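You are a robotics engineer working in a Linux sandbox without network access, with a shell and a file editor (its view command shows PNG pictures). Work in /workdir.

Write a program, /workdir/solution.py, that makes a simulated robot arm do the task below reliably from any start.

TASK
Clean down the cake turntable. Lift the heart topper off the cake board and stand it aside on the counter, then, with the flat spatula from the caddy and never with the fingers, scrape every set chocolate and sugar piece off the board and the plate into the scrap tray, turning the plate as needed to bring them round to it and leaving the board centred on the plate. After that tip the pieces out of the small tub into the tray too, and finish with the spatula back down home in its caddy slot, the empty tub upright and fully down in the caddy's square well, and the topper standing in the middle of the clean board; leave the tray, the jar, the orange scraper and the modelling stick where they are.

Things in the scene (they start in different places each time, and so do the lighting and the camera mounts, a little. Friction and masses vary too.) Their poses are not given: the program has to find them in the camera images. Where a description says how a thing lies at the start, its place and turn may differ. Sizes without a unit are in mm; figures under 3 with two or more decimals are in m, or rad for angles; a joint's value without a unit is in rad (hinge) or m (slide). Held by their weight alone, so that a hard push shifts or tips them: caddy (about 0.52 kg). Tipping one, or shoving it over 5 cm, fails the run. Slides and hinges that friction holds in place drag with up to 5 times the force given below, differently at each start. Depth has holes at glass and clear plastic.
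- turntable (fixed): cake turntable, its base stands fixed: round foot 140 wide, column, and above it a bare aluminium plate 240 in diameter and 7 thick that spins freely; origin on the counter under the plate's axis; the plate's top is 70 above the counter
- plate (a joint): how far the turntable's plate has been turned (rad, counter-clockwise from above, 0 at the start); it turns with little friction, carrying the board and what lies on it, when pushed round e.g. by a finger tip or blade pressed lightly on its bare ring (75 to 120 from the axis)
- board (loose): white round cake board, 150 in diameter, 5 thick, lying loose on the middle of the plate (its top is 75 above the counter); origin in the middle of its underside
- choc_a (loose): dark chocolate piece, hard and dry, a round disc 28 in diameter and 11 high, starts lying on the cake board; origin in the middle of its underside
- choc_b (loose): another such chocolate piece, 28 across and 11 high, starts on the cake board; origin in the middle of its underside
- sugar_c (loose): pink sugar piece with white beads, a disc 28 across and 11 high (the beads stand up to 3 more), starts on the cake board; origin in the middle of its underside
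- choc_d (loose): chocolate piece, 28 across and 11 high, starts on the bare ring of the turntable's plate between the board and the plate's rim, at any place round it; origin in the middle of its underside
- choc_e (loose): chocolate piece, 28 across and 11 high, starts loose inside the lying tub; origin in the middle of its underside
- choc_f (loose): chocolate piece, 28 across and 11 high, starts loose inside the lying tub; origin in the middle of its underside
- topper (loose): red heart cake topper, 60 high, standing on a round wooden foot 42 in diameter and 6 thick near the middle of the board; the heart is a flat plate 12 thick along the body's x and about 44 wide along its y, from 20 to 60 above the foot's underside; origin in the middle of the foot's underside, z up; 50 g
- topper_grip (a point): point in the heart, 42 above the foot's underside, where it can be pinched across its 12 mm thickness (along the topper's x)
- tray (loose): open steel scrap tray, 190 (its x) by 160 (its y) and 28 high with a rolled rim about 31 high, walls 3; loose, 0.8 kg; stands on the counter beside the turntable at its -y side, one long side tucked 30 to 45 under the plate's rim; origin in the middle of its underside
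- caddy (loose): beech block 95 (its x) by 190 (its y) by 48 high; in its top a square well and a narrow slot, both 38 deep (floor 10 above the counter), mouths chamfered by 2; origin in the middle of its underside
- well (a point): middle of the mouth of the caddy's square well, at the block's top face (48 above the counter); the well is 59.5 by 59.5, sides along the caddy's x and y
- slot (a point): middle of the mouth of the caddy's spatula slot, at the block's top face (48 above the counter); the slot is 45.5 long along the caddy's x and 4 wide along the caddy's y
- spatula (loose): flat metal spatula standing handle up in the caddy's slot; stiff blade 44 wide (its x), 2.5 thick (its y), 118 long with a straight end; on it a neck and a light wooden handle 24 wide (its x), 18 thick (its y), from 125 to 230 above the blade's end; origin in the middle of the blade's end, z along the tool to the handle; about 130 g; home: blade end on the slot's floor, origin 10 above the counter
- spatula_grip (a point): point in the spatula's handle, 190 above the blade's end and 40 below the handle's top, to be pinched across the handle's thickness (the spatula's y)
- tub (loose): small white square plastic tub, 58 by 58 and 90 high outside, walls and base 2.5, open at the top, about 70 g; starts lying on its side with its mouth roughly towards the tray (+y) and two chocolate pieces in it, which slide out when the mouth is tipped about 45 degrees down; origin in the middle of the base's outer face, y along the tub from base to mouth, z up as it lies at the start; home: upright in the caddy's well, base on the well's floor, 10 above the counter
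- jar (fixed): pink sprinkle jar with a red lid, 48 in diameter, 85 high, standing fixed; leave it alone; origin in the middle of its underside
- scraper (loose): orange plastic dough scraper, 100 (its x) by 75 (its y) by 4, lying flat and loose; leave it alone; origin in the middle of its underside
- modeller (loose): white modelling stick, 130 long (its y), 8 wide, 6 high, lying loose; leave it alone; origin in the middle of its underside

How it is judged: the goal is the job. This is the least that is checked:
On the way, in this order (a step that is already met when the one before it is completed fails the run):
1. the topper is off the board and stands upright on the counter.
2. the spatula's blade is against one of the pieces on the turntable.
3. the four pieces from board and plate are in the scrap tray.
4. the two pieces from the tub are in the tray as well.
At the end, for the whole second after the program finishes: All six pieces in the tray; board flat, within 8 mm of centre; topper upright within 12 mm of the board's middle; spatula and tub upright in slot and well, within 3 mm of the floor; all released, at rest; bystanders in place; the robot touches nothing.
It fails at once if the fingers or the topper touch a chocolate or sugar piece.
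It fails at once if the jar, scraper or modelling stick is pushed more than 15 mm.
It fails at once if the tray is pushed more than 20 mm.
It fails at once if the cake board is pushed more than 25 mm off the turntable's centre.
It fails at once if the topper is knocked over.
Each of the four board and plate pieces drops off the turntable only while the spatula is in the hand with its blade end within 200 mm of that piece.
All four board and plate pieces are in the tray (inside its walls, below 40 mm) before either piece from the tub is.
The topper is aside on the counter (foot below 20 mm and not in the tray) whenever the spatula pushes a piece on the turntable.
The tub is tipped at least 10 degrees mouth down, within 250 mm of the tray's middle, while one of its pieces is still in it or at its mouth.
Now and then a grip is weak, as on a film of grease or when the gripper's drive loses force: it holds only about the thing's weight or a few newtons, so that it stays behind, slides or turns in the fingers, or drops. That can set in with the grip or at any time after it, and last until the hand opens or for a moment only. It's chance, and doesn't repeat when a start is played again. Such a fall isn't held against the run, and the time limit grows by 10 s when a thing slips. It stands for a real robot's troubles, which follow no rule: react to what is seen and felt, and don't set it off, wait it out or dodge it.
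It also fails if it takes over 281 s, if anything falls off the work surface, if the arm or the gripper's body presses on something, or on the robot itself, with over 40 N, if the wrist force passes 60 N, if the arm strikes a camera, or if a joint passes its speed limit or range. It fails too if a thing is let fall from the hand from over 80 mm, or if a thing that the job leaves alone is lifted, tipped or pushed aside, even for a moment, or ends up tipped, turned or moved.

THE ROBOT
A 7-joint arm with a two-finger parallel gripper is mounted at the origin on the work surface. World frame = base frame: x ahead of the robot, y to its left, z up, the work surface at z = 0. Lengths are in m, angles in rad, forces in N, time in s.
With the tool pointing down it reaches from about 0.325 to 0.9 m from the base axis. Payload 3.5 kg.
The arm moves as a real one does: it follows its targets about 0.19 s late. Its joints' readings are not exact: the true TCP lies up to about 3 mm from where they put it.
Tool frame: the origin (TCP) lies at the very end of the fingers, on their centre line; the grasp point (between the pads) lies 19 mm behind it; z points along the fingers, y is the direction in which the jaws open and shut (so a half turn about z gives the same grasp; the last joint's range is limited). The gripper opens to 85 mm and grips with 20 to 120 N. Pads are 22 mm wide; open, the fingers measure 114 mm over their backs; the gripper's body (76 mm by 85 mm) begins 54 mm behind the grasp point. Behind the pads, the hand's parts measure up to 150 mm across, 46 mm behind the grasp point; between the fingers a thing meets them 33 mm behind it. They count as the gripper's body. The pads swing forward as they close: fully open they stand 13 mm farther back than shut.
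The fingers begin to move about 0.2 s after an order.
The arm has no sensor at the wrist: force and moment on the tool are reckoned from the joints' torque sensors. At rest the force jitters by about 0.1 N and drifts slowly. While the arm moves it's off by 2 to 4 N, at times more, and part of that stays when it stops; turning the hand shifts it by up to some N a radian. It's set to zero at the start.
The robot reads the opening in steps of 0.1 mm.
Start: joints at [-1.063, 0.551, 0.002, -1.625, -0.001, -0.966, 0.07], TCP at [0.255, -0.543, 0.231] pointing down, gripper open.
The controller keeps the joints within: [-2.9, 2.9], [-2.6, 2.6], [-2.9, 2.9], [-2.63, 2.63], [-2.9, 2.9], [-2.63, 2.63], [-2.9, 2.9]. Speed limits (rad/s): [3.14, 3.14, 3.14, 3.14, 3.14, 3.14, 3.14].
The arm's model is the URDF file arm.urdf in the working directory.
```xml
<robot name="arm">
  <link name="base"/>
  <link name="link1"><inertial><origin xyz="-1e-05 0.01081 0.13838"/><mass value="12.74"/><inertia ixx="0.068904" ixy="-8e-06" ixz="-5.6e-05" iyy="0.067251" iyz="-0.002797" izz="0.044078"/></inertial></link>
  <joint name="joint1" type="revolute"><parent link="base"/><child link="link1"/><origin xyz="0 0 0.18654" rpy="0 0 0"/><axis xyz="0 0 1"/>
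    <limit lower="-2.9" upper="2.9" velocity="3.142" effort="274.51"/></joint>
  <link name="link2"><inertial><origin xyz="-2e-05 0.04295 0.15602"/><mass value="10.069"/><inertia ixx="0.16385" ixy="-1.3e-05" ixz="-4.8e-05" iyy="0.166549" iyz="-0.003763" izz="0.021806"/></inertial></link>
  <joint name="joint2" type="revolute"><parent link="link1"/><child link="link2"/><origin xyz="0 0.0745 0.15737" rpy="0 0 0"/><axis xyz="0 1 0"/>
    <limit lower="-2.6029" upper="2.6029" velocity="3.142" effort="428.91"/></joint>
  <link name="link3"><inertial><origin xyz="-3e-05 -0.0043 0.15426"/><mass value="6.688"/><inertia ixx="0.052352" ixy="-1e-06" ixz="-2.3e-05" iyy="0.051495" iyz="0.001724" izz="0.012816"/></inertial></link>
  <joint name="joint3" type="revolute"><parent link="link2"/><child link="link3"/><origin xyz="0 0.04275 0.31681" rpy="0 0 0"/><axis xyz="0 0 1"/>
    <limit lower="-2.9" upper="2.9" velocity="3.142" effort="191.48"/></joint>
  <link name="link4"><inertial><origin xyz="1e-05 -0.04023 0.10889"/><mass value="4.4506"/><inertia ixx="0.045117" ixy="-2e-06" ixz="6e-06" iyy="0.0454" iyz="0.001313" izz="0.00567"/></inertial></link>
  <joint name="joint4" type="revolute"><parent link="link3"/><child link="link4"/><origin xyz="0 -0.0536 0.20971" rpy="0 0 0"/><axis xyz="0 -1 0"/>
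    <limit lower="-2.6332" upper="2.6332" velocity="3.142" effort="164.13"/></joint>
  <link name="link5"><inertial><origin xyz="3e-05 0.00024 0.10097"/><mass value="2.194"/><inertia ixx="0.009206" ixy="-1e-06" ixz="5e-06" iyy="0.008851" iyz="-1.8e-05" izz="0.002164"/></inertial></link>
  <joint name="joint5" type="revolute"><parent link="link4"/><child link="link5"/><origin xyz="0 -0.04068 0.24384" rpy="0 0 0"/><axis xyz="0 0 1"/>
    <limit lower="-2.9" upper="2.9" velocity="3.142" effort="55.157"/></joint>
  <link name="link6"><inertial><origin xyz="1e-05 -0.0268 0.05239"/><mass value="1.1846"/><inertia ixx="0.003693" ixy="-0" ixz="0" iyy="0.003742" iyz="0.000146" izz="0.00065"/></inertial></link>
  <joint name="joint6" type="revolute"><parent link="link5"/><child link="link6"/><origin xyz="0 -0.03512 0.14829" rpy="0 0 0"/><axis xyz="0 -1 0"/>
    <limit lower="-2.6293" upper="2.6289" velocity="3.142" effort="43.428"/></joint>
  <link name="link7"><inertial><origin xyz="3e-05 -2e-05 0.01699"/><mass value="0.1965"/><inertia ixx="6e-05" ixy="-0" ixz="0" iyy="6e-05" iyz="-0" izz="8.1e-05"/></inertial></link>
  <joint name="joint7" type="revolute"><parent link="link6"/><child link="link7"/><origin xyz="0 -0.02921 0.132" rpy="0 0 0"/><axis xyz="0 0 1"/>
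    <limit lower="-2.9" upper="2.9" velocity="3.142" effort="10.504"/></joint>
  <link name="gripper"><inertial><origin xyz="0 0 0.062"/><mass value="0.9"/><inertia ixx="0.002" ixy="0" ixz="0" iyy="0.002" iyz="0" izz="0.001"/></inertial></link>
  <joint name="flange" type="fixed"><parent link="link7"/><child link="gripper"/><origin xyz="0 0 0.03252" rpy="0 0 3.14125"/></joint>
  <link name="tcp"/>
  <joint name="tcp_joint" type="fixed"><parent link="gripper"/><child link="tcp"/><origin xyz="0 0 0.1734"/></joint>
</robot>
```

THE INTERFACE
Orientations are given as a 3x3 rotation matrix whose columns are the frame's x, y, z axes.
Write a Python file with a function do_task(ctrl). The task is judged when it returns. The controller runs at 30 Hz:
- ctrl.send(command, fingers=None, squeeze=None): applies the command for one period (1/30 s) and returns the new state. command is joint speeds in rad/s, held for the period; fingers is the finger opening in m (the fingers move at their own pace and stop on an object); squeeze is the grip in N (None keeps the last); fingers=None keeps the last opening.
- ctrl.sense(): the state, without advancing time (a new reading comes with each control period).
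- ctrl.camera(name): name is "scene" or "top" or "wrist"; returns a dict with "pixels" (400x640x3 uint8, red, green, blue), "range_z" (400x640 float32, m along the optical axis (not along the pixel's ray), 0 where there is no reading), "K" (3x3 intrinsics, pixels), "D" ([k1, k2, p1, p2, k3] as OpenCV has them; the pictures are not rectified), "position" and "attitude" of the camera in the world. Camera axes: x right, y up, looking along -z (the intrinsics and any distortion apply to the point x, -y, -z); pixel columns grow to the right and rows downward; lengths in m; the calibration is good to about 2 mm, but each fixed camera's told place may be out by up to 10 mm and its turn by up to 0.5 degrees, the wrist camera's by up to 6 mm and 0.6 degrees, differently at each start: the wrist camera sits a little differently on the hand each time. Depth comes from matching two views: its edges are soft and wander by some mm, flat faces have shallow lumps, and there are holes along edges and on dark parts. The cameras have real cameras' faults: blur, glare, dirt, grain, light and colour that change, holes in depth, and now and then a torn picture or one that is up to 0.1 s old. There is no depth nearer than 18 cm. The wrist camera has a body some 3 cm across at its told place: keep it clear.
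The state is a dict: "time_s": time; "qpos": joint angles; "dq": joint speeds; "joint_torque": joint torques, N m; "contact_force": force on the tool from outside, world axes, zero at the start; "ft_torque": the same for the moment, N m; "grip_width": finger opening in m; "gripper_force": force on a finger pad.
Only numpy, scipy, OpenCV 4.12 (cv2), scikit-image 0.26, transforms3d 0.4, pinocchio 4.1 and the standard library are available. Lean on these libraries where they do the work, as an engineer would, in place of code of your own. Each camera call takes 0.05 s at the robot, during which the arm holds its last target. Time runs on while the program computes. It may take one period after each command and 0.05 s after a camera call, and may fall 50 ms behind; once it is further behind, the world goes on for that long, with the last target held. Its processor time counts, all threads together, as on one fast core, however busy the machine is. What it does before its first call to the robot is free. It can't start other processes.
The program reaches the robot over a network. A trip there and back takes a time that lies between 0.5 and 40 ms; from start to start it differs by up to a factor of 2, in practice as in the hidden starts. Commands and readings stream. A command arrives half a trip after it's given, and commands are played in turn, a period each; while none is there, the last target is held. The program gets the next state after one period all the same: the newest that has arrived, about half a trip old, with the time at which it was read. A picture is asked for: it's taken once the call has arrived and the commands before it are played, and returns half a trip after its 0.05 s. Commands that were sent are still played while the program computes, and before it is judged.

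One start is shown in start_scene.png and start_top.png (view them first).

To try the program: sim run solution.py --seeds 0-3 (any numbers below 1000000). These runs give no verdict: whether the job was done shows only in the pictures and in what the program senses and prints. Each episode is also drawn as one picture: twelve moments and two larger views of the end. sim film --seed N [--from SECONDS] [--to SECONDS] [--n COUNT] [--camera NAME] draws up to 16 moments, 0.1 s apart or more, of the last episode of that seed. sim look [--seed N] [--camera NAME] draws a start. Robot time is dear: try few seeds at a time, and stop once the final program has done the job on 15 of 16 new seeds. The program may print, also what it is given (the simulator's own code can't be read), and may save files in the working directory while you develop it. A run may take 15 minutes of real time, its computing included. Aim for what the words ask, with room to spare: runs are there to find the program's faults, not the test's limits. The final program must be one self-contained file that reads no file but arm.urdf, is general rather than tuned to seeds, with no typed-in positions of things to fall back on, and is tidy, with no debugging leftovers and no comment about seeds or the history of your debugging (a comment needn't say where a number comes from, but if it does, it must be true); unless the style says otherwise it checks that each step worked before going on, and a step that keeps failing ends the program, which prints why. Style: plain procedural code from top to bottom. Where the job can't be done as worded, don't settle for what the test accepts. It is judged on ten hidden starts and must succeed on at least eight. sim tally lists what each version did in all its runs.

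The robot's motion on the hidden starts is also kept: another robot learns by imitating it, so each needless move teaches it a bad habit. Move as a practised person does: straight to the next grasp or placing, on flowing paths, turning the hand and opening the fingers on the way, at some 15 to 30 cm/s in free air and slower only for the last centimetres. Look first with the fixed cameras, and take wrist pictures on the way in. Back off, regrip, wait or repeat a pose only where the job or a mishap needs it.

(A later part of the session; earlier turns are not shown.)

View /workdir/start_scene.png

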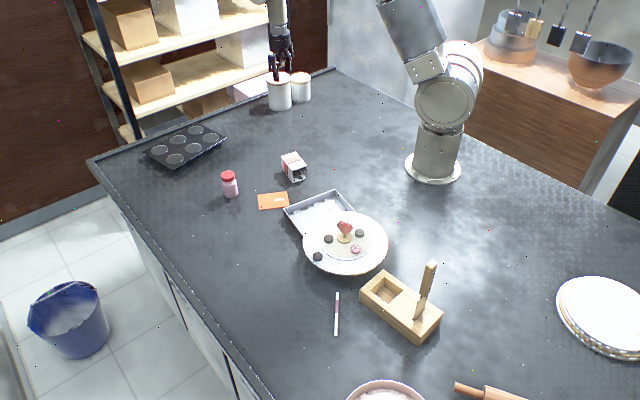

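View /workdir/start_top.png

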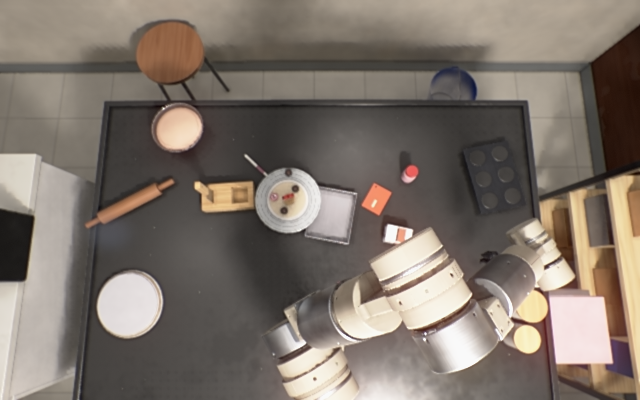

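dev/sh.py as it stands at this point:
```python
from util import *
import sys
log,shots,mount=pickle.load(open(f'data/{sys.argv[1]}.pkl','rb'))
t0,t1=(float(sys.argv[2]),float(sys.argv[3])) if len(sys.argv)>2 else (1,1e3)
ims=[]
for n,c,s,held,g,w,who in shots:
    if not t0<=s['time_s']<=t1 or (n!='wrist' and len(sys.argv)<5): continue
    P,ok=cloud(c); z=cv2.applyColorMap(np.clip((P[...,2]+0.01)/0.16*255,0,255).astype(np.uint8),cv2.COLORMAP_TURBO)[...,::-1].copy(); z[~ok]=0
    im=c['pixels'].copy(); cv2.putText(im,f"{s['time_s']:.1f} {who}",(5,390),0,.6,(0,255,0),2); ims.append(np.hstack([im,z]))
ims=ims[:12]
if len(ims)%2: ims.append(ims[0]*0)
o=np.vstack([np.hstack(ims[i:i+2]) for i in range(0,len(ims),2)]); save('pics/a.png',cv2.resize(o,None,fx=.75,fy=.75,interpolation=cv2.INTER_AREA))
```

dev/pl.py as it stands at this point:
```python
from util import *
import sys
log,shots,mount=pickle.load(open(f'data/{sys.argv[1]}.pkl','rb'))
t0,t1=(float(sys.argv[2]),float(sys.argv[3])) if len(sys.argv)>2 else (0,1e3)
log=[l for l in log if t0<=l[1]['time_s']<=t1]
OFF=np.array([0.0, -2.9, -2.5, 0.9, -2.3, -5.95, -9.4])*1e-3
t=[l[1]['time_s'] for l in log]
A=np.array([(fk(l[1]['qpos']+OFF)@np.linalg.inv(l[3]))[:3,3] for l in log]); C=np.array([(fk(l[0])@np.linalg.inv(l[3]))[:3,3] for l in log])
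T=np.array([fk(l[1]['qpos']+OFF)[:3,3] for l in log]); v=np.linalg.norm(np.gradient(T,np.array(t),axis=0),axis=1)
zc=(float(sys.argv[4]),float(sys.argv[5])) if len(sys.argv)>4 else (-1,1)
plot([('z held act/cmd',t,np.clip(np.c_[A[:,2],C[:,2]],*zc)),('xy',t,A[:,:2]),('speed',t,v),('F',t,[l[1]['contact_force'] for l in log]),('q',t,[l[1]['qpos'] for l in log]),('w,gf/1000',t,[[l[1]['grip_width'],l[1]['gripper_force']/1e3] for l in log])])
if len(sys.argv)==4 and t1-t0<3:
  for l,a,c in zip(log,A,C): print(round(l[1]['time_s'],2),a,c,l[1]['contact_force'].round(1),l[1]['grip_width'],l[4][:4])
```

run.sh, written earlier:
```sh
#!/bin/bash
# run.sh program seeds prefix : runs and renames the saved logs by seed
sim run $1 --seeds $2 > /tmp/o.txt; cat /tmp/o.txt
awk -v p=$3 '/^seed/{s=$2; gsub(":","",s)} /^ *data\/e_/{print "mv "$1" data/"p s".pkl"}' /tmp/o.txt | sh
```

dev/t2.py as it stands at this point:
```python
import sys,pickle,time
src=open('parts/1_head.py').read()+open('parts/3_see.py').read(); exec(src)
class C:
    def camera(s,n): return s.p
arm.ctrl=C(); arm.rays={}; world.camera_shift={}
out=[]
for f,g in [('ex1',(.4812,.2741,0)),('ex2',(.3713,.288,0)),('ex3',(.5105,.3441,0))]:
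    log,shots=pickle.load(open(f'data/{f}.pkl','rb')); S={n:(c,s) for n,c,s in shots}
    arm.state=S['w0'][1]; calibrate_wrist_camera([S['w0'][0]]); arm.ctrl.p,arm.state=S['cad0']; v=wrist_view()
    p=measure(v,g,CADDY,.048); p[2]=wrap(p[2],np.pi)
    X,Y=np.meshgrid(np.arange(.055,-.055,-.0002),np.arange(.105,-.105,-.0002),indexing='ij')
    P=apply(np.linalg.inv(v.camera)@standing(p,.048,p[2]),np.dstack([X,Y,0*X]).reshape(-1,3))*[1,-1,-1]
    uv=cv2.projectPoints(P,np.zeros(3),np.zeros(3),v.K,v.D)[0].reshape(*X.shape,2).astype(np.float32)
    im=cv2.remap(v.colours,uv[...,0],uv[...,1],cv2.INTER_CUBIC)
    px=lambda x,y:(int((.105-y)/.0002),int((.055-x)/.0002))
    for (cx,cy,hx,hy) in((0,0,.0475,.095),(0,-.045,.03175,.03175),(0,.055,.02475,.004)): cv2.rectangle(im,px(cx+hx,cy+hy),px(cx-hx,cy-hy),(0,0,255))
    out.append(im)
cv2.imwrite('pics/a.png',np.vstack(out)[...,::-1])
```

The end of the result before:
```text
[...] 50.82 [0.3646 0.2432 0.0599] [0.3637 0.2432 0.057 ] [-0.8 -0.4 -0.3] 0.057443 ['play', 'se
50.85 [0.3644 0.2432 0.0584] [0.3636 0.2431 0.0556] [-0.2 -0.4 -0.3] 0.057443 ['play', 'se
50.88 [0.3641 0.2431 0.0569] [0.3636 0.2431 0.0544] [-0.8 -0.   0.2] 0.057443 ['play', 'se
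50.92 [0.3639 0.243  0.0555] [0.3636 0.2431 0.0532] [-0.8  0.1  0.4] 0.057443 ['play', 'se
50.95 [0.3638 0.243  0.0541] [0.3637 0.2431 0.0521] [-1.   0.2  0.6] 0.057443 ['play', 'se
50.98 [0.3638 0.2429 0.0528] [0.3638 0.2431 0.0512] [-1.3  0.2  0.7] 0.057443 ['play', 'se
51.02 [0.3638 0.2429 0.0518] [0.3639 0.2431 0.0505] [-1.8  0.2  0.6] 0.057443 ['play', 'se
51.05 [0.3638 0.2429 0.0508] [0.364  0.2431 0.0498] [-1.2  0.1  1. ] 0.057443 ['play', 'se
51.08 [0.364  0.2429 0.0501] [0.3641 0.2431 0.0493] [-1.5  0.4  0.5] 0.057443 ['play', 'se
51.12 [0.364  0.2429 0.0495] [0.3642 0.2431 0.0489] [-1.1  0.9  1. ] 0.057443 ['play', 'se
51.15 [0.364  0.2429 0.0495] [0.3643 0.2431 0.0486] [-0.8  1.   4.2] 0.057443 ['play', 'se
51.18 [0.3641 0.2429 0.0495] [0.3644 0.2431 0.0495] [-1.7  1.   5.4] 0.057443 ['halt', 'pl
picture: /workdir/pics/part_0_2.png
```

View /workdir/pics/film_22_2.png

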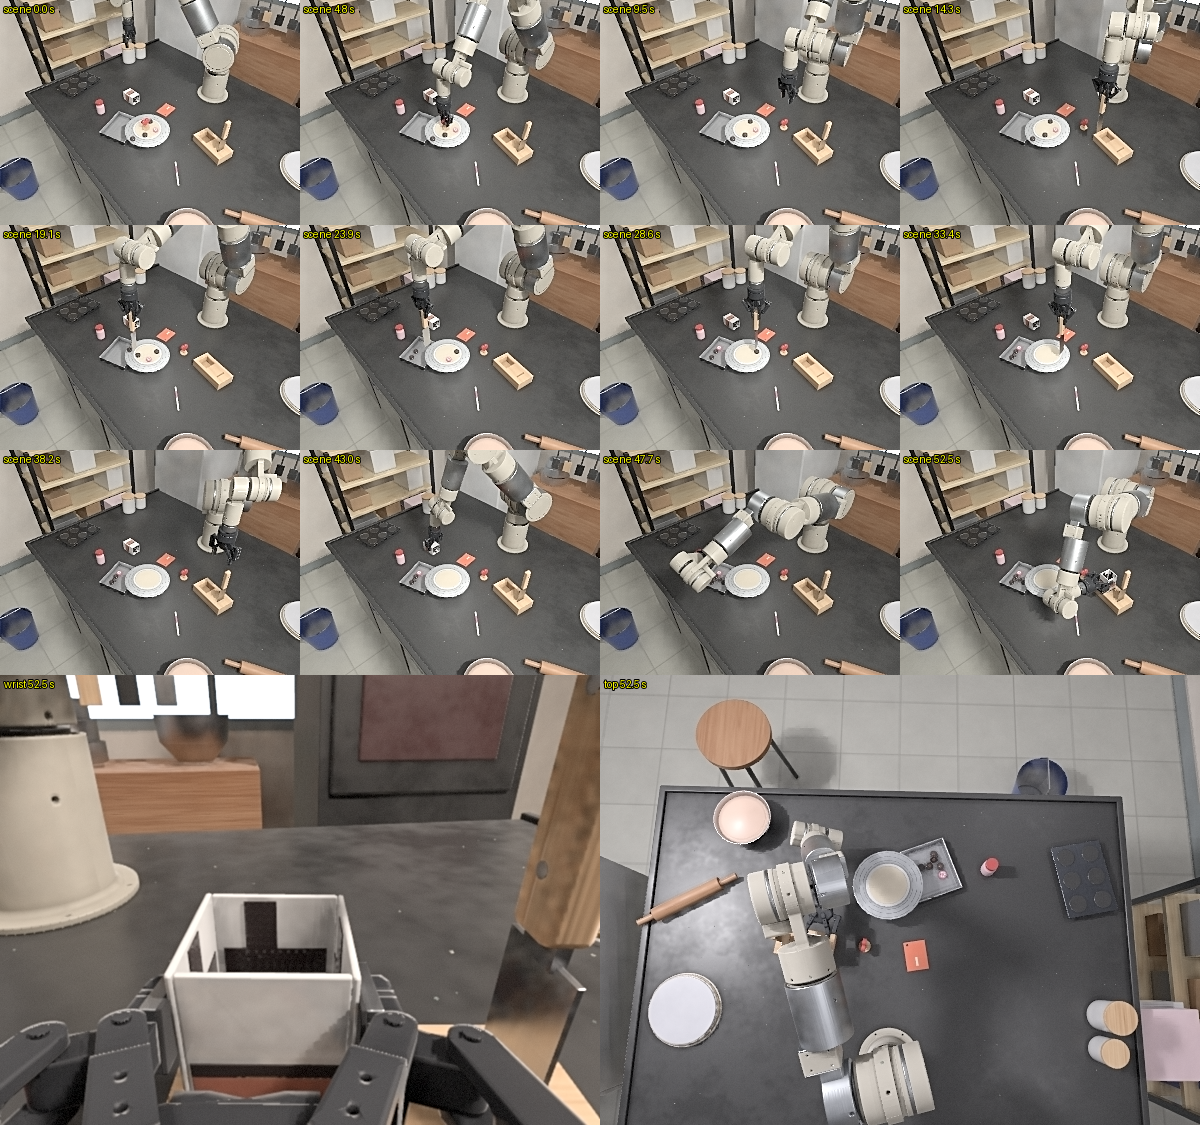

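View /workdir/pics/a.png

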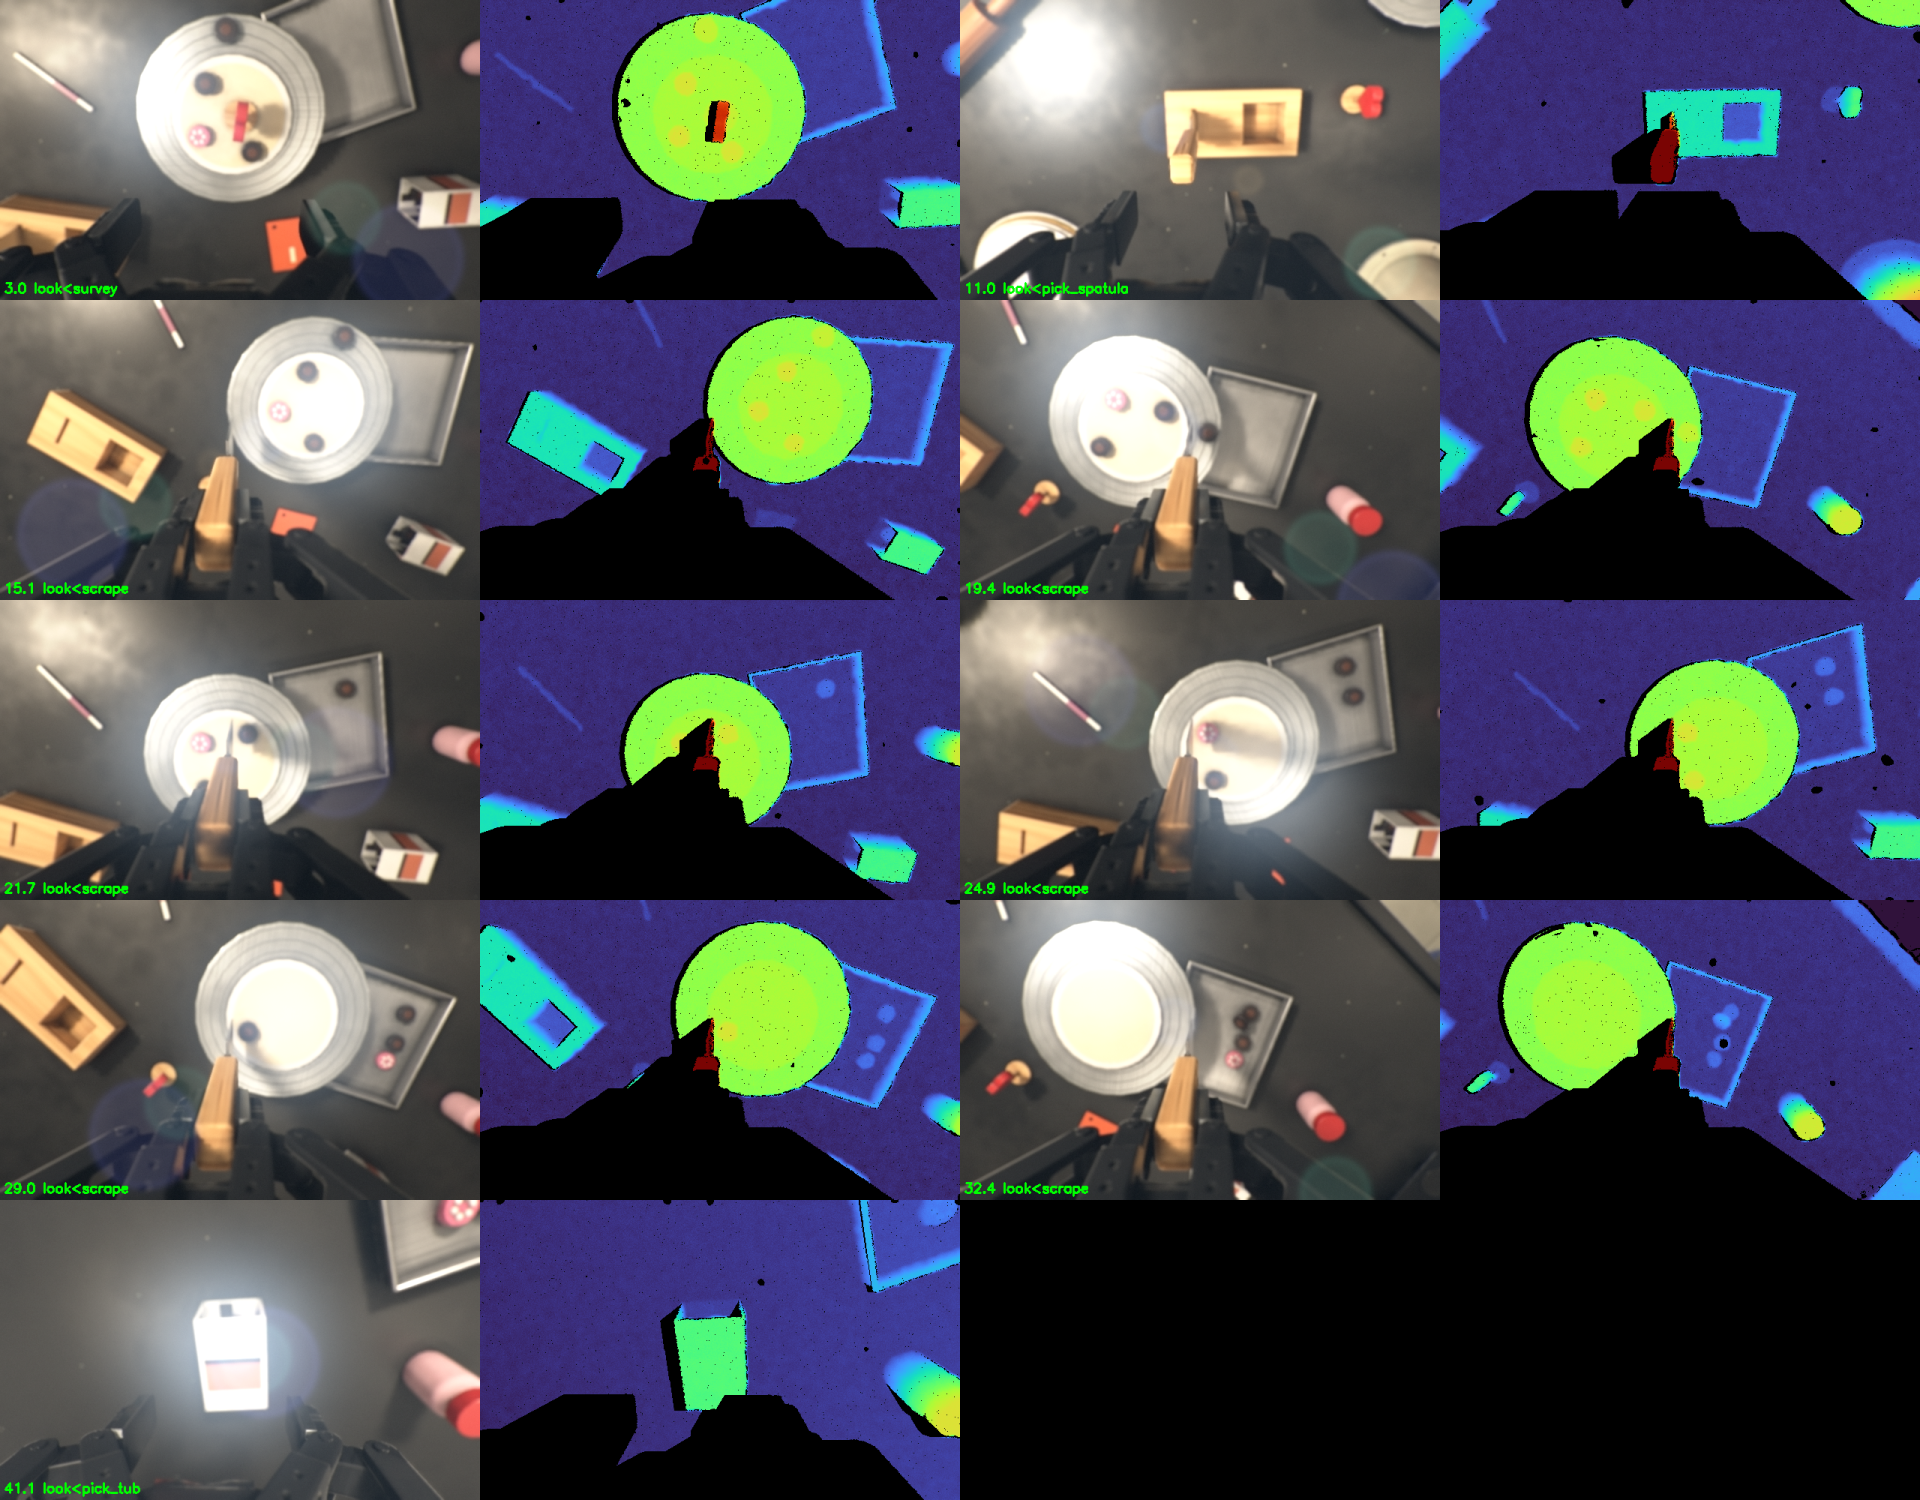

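```bash
cd /workdir; cat > dev/tubx.py <<'E'

def do_task(ctrl):
    start(ctrl); survey()
    home = spatula_home()
    measure_caddy(look(*route(hand_down(home[:2, 3], 0.29, world.caddy[2]))))
    pick_tub(); ctrl.camera('wrist')
    move((raised(held_pose(), 0.11), 0.2)); pause(.2); ctrl.camera('wrist'); pause(1.0); ctrl.camera('wrist')
    pour, _ = plan_pour(arm.q, arm.grasp); play(pour); pause(0.5); ctrl.camera('wrist')
    stow, home, _ = plan_stow(arm.q, arm.grasp)
    play(stow); pause(.2); ctrl.camera('wrist')
    print(insert(home), held_pose()[2,3]); pause(.1); ctrl.camera('wrist')
E
cat solution.py dev/tubx.py dev/logwrap.py > dev/x.py; dev/run.sh dev/x.py 2-3 x; python3 dev/sh.py x2 9 99;  cp pics/a.png pics/b.png; python3 dev/sh.py x3 9 99
```

View /workdir/pics/b.png

View /workdir/pics/a.png

```text
seed 2: ran (22.85 s, 0.76 s of it while the program computed)
  peaks (forces smoothed over 0.04 s; joint_speed as a share of its limit): {'wrist_N': 8.57, 'joint_speed': 0.42}
  printed:
    False 0.04890779223116999
    data/e_1799221360253218.pkl
seed 3: ran (24.87 s, 0.72 s of it while the program computed)
  peaks (forces smoothed over 0.04 s; joint_speed as a share of its limit): {'wrist_N': 6.99, 'joint_speed': 0.49}
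  printed:
    True 0.011785409637630223
    data/e_1799221362223687.pkl
seed 2 drawn, picture: /workdir/pics/film_24_2.png
seed 3 drawn, picture: /workdir/pics/film_24_3.png
2 run
```

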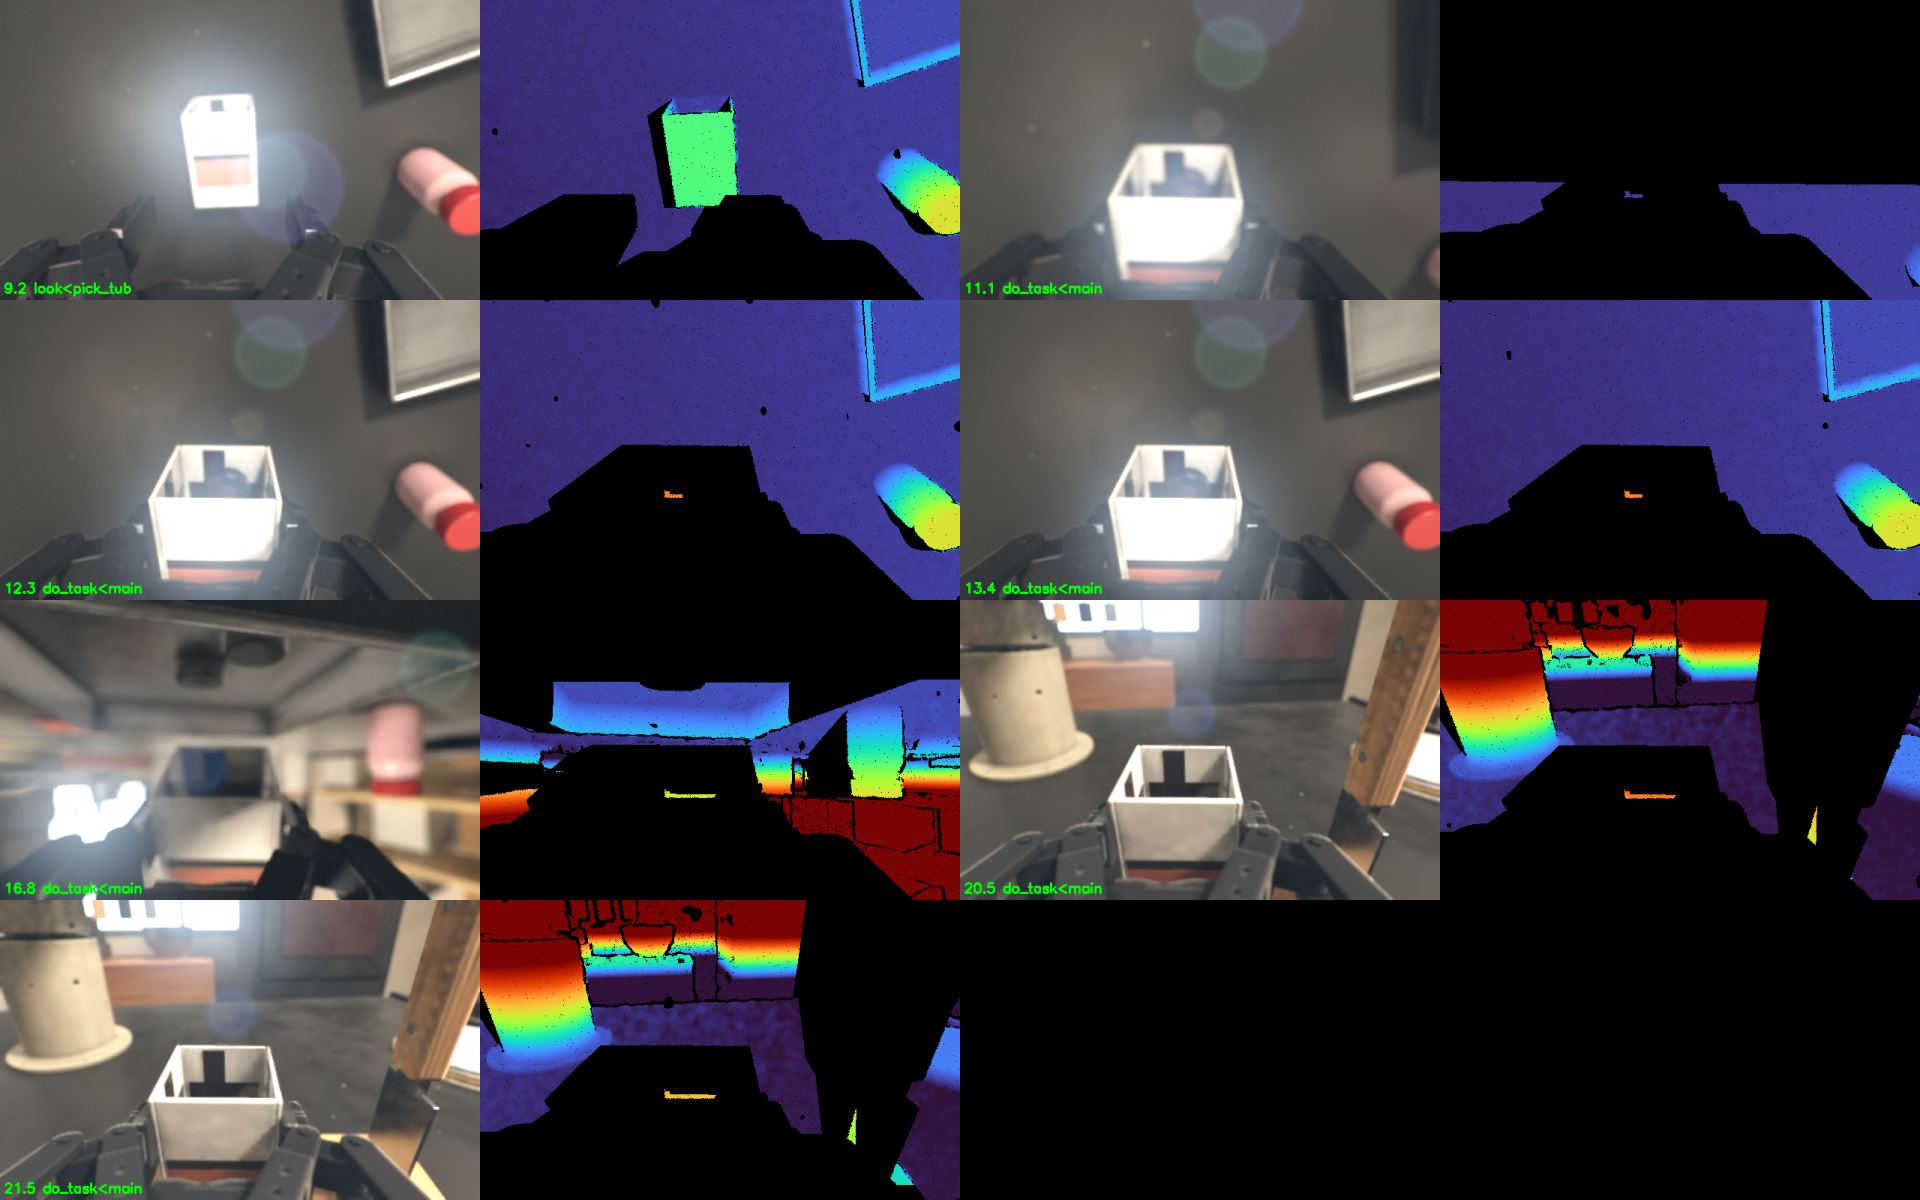

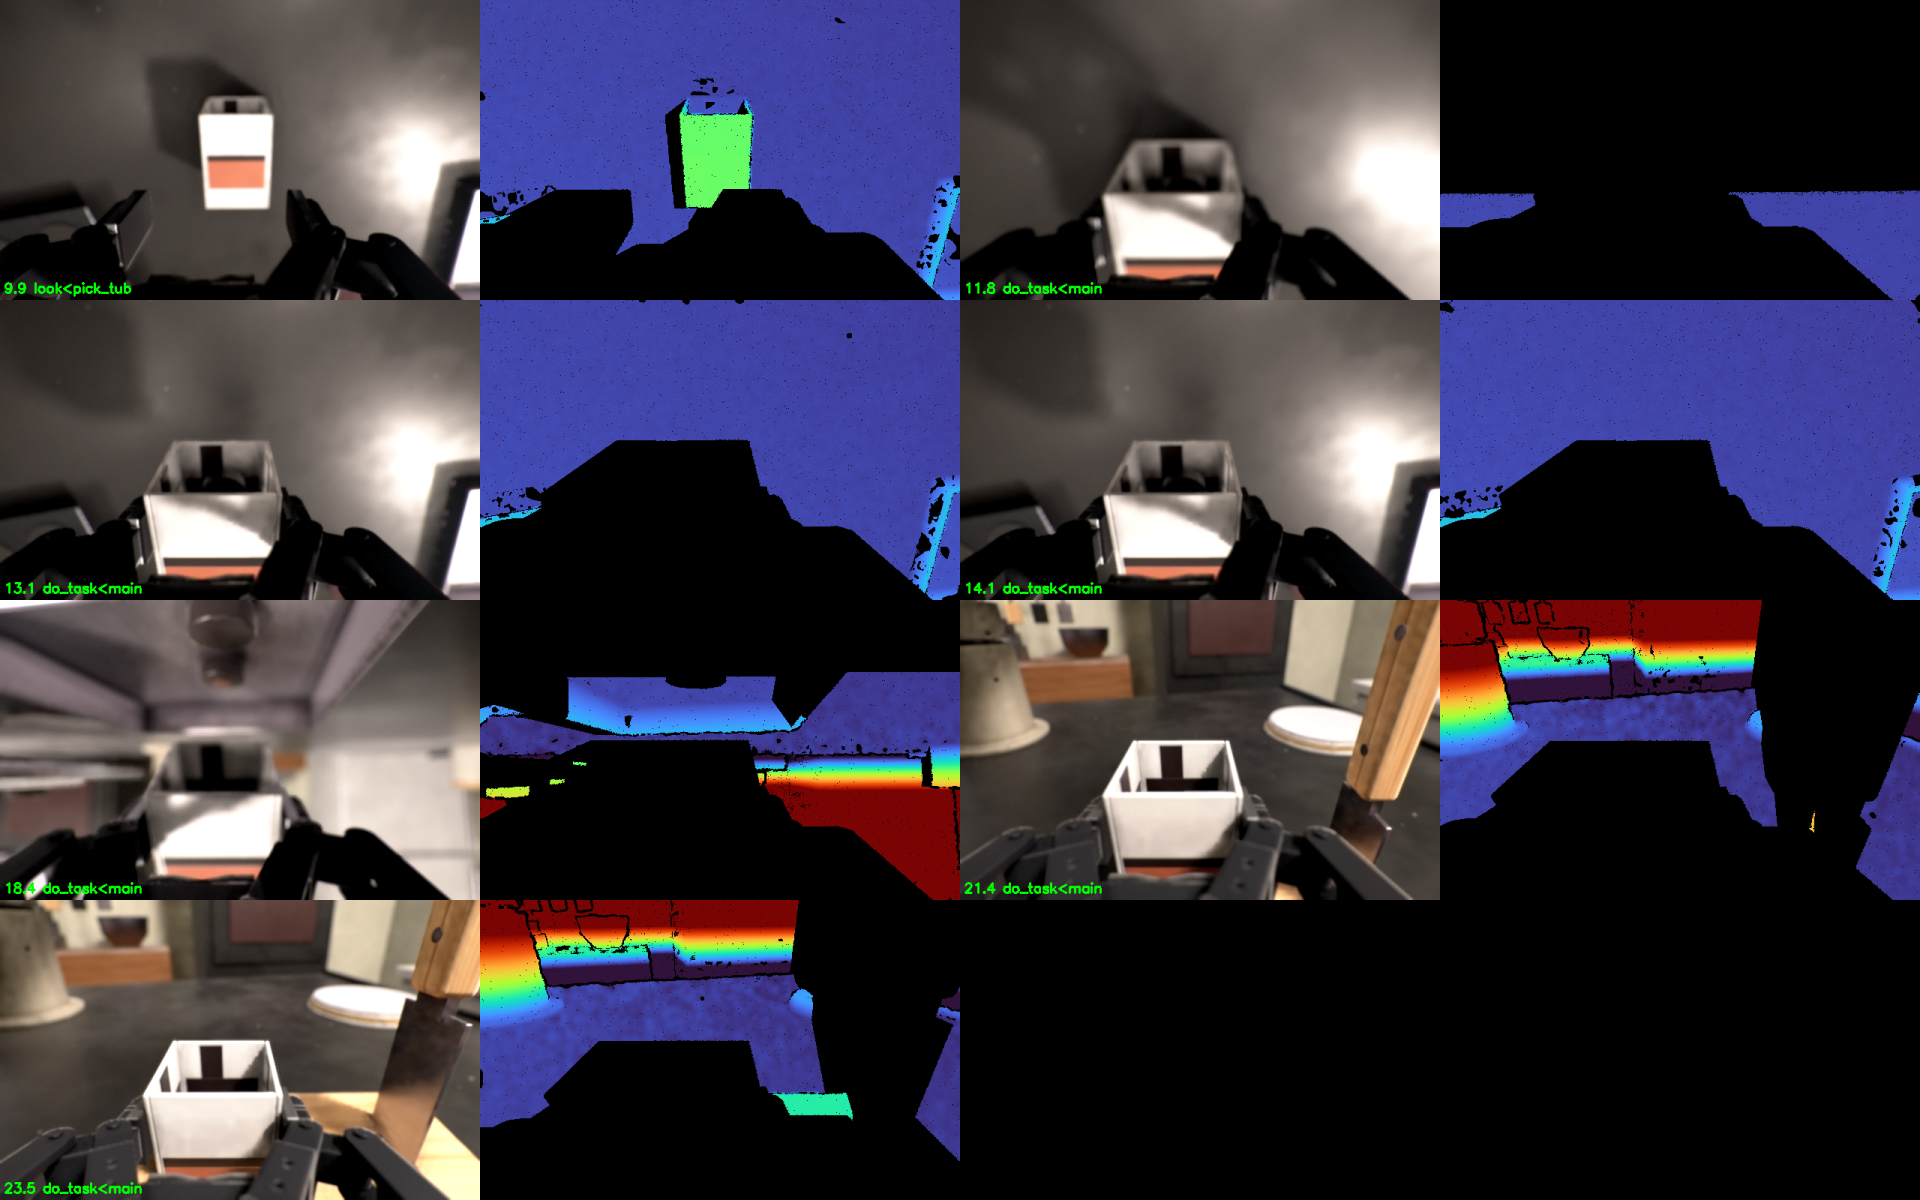

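```bash
cd /workdir; cat > dev/ov.py <<'E'
import sys,pickle
exec(open('solution.py').read())
np.set_printoptions(precision=4,suppress=True,linewidth=200)
ims=[]
for f in sys.argv[1:]:
  log,shots,arm.mount=pickle.load(open(f'data/{f}.pkl','rb')); arm.rays={}
  for n,c,s,held,g,w,who in [x for x in shots if x[3]=='tub'][1::2]+[shots[-1]][:0]:
    arm.state=s; cam=true_tool_pose(c)@arm.mount; k=3
    im=cv2.resize(c['pixels'],None,fx=k,fy=k,interpolation=cv2.INTER_CUBIC)
    def draw(P,col):
        p=cv2.projectPoints(P*[1,-1,-1],np.zeros(3),np.zeros(3),c['K'],c['D'])[0].reshape(-1,2); cv2.polylines(im,[((p+.5)*k-.5).round().astype(np.int32)],False,col)
    T=np.linalg.inv(arm.mount)@np.linalg.inv(g); h=.029
    draw(apply(T,np.array([[-h,0,h],[-h,.09,h],[-h,.09,-h],[h,.09,-h],[h,.09,h],[-h,.09,h],[h,.09,h],[h,0,h]])),(255,0,0))
    ims.append(im[520:1180,480:1280])
    P=apply(cam,camera_points('wrist',c))[c['range_z']>0]; P=P[(abs(P[:,2])<.02)&(np.hypot(*(P[:,:2]-cam[:2,3]).T)<.5)]
    if len(P)>300:
        a,b,cc=counter_plane(P[::5],.02); print(f,s['time_s'],s['qpos'],'tilt deg',np.degrees([a,b]),'z under cam',a*cam[0,3]+b*cam[1,3]+cc,cam[2,3])
cv2.imwrite('pics/a.png',np.vstack([np.hstack(ims[i:i+3]) for i in range(0,len(ims),3)])[...,::-1])
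E
python3 dev/ov.py x2 x3; python3 dev/pl.py x3 21.4 23.6 | cut -c1-80 | awk 'NR%3==0'
```

View /workdir/pics/a.png

```text
x2 12.3333 [-0.3575  0.5669 -0.0695 -2.0378 -0.2552 -0.4667 -1.8195] tilt deg [-0.0082 -0.0227] z under cam -0.0001790437993823551 0.263593368410701
x2 16.8 [ 0.0602  1.6914 -0.0674 -0.2173 -0.6185 -2.2667 -0.689 ] tilt deg [-0.2967  0.7024] z under cam 0.004600452535620881 0.06501665834028415
x2 21.5 [ 0.2495  1.2388  0.1347 -1.2613  0.4449 -1.9317 -2.7468] tilt deg [0.0545 0.1491] z under cam 0.0005846702683982987 0.2084955449344053
x3 13.0583 [-0.8263  0.653  -0.0686 -1.7542  0.2981 -0.6409  2.0422] tilt deg [0.0597 0.0178] z under cam 0.000962578897022937 0.2611683257650411
x3 18.425 [-0.1589  1.4224  0.1841 -0.7234 -0.232  -2.2256 -0.0092] tilt deg [-0.0842  0.6286] z under cam 0.0039182645180450325 0.069316993572155
x3 23.525 [ 0.2101  1.4751  0.2694 -0.6448  0.5277 -2.2024 -2.4215] tilt deg [ 0.0099 -0.0662] z under cam 0.0014327569885287177 0.16587936424854705
21.52 [0.4999 0.3004 0.0656] [0.4989 0.3006 0.0649] [-1.1 -3.5 -1.5] 0.057443 ['
21.62 [0.4998 0.3006 0.0651] [0.4986 0.3007 0.0638] [-1.5 -3.7 -1.5] 0.057443 ['
21.73 [0.4994 0.3006 0.0635] [0.4983 0.3006 0.0609] [-0.5 -3.2 -0.6] 0.057443 ['
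21.82 [0.4983 0.3005 0.0596] [0.4982 0.3006 0.057 ] [-1.  -2.3 -0.8] 0.057443 ['
21.93 [0.4982 0.3005 0.0552] [0.4985 0.3006 0.0532] [-1.  -2.7 -1.7] 0.057443 ['
22.02 [0.4986 0.3006 0.0514] [0.4989 0.3006 0.0505] [-0.6 -2.4 -2.6] 0.057443 ['
22.12 [0.4988 0.3006 0.0495] [0.4992 0.3006 0.0489] [-0.8 -2.2  1.2] 0.057443 ['
22.23 [0.4994 0.3007 0.0483] [0.4993 0.3005 0.048 ] [-1.1 -2.  -1.5] 0.057443 ['
22.32 [0.4994 0.3007 0.0474] [0.4991 0.3004 0.0471] [-0.4 -0.9 -1.4] 0.057443 ['
22.43 [0.4993 0.3008 0.0467] [0.499  0.3003 0.0461] [-0.6 -0.2 -0.7] 0.057443 ['
22.52 [0.4993 0.3008 0.0456] [0.4989 0.3002 0.0441] [-0.5 -0.3 -0.2] 0.057443 ['
22.62 [0.4994 0.3007 0.0431] [0.4988 0.3001 0.0402] [-0.6  0.2 -0.2] 0.057443 ['
22.73 [0.4993 0.3008 0.0385] [0.4988 0.3    0.0347] [0.1 1.5 0.9] 0.057443 ['pla
22.82 [0.4989 0.3007 0.0324] [0.4987 0.2999 0.0287] [-0.4  2.5  0.4] 0.057443 ['
22.93 [0.4986 0.3001 0.0261] [0.4988 0.2998 0.0228] [0.8 1.9 0.5] 0.057443 ['pla
23.02 [0.4989 0.3    0.0204] [0.499  0.3    0.0179] [ 1.1  0.9 -0.2] 0.057443 ['
23.12 [0.499  0.2999 0.0158] [0.4991 0.3002 0.0145] [-0.2  1.  -0.5] 0.057443 ['
23.23 [0.4992 0.2999 0.0129] [0.4992 0.3004 0.0124] [ 0.1  1.  -0.9] 0.057443 ['
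23.32 [0.4993 0.2999 0.0118] [0.4991 0.3007 0.0111] [ 1.  -0.2  2. ] 0.057443 ['
23.43 [0.4993 0.2998 0.0118] [0.499  0.301  0.0118] [ 0.6 -1.5  4.9] 0.057443 ['
23.52 [0.4993 0.2998 0.0118] [0.499  0.301  0.0118] [-0.1 -1.3  4.5] 0.057443 ['
```

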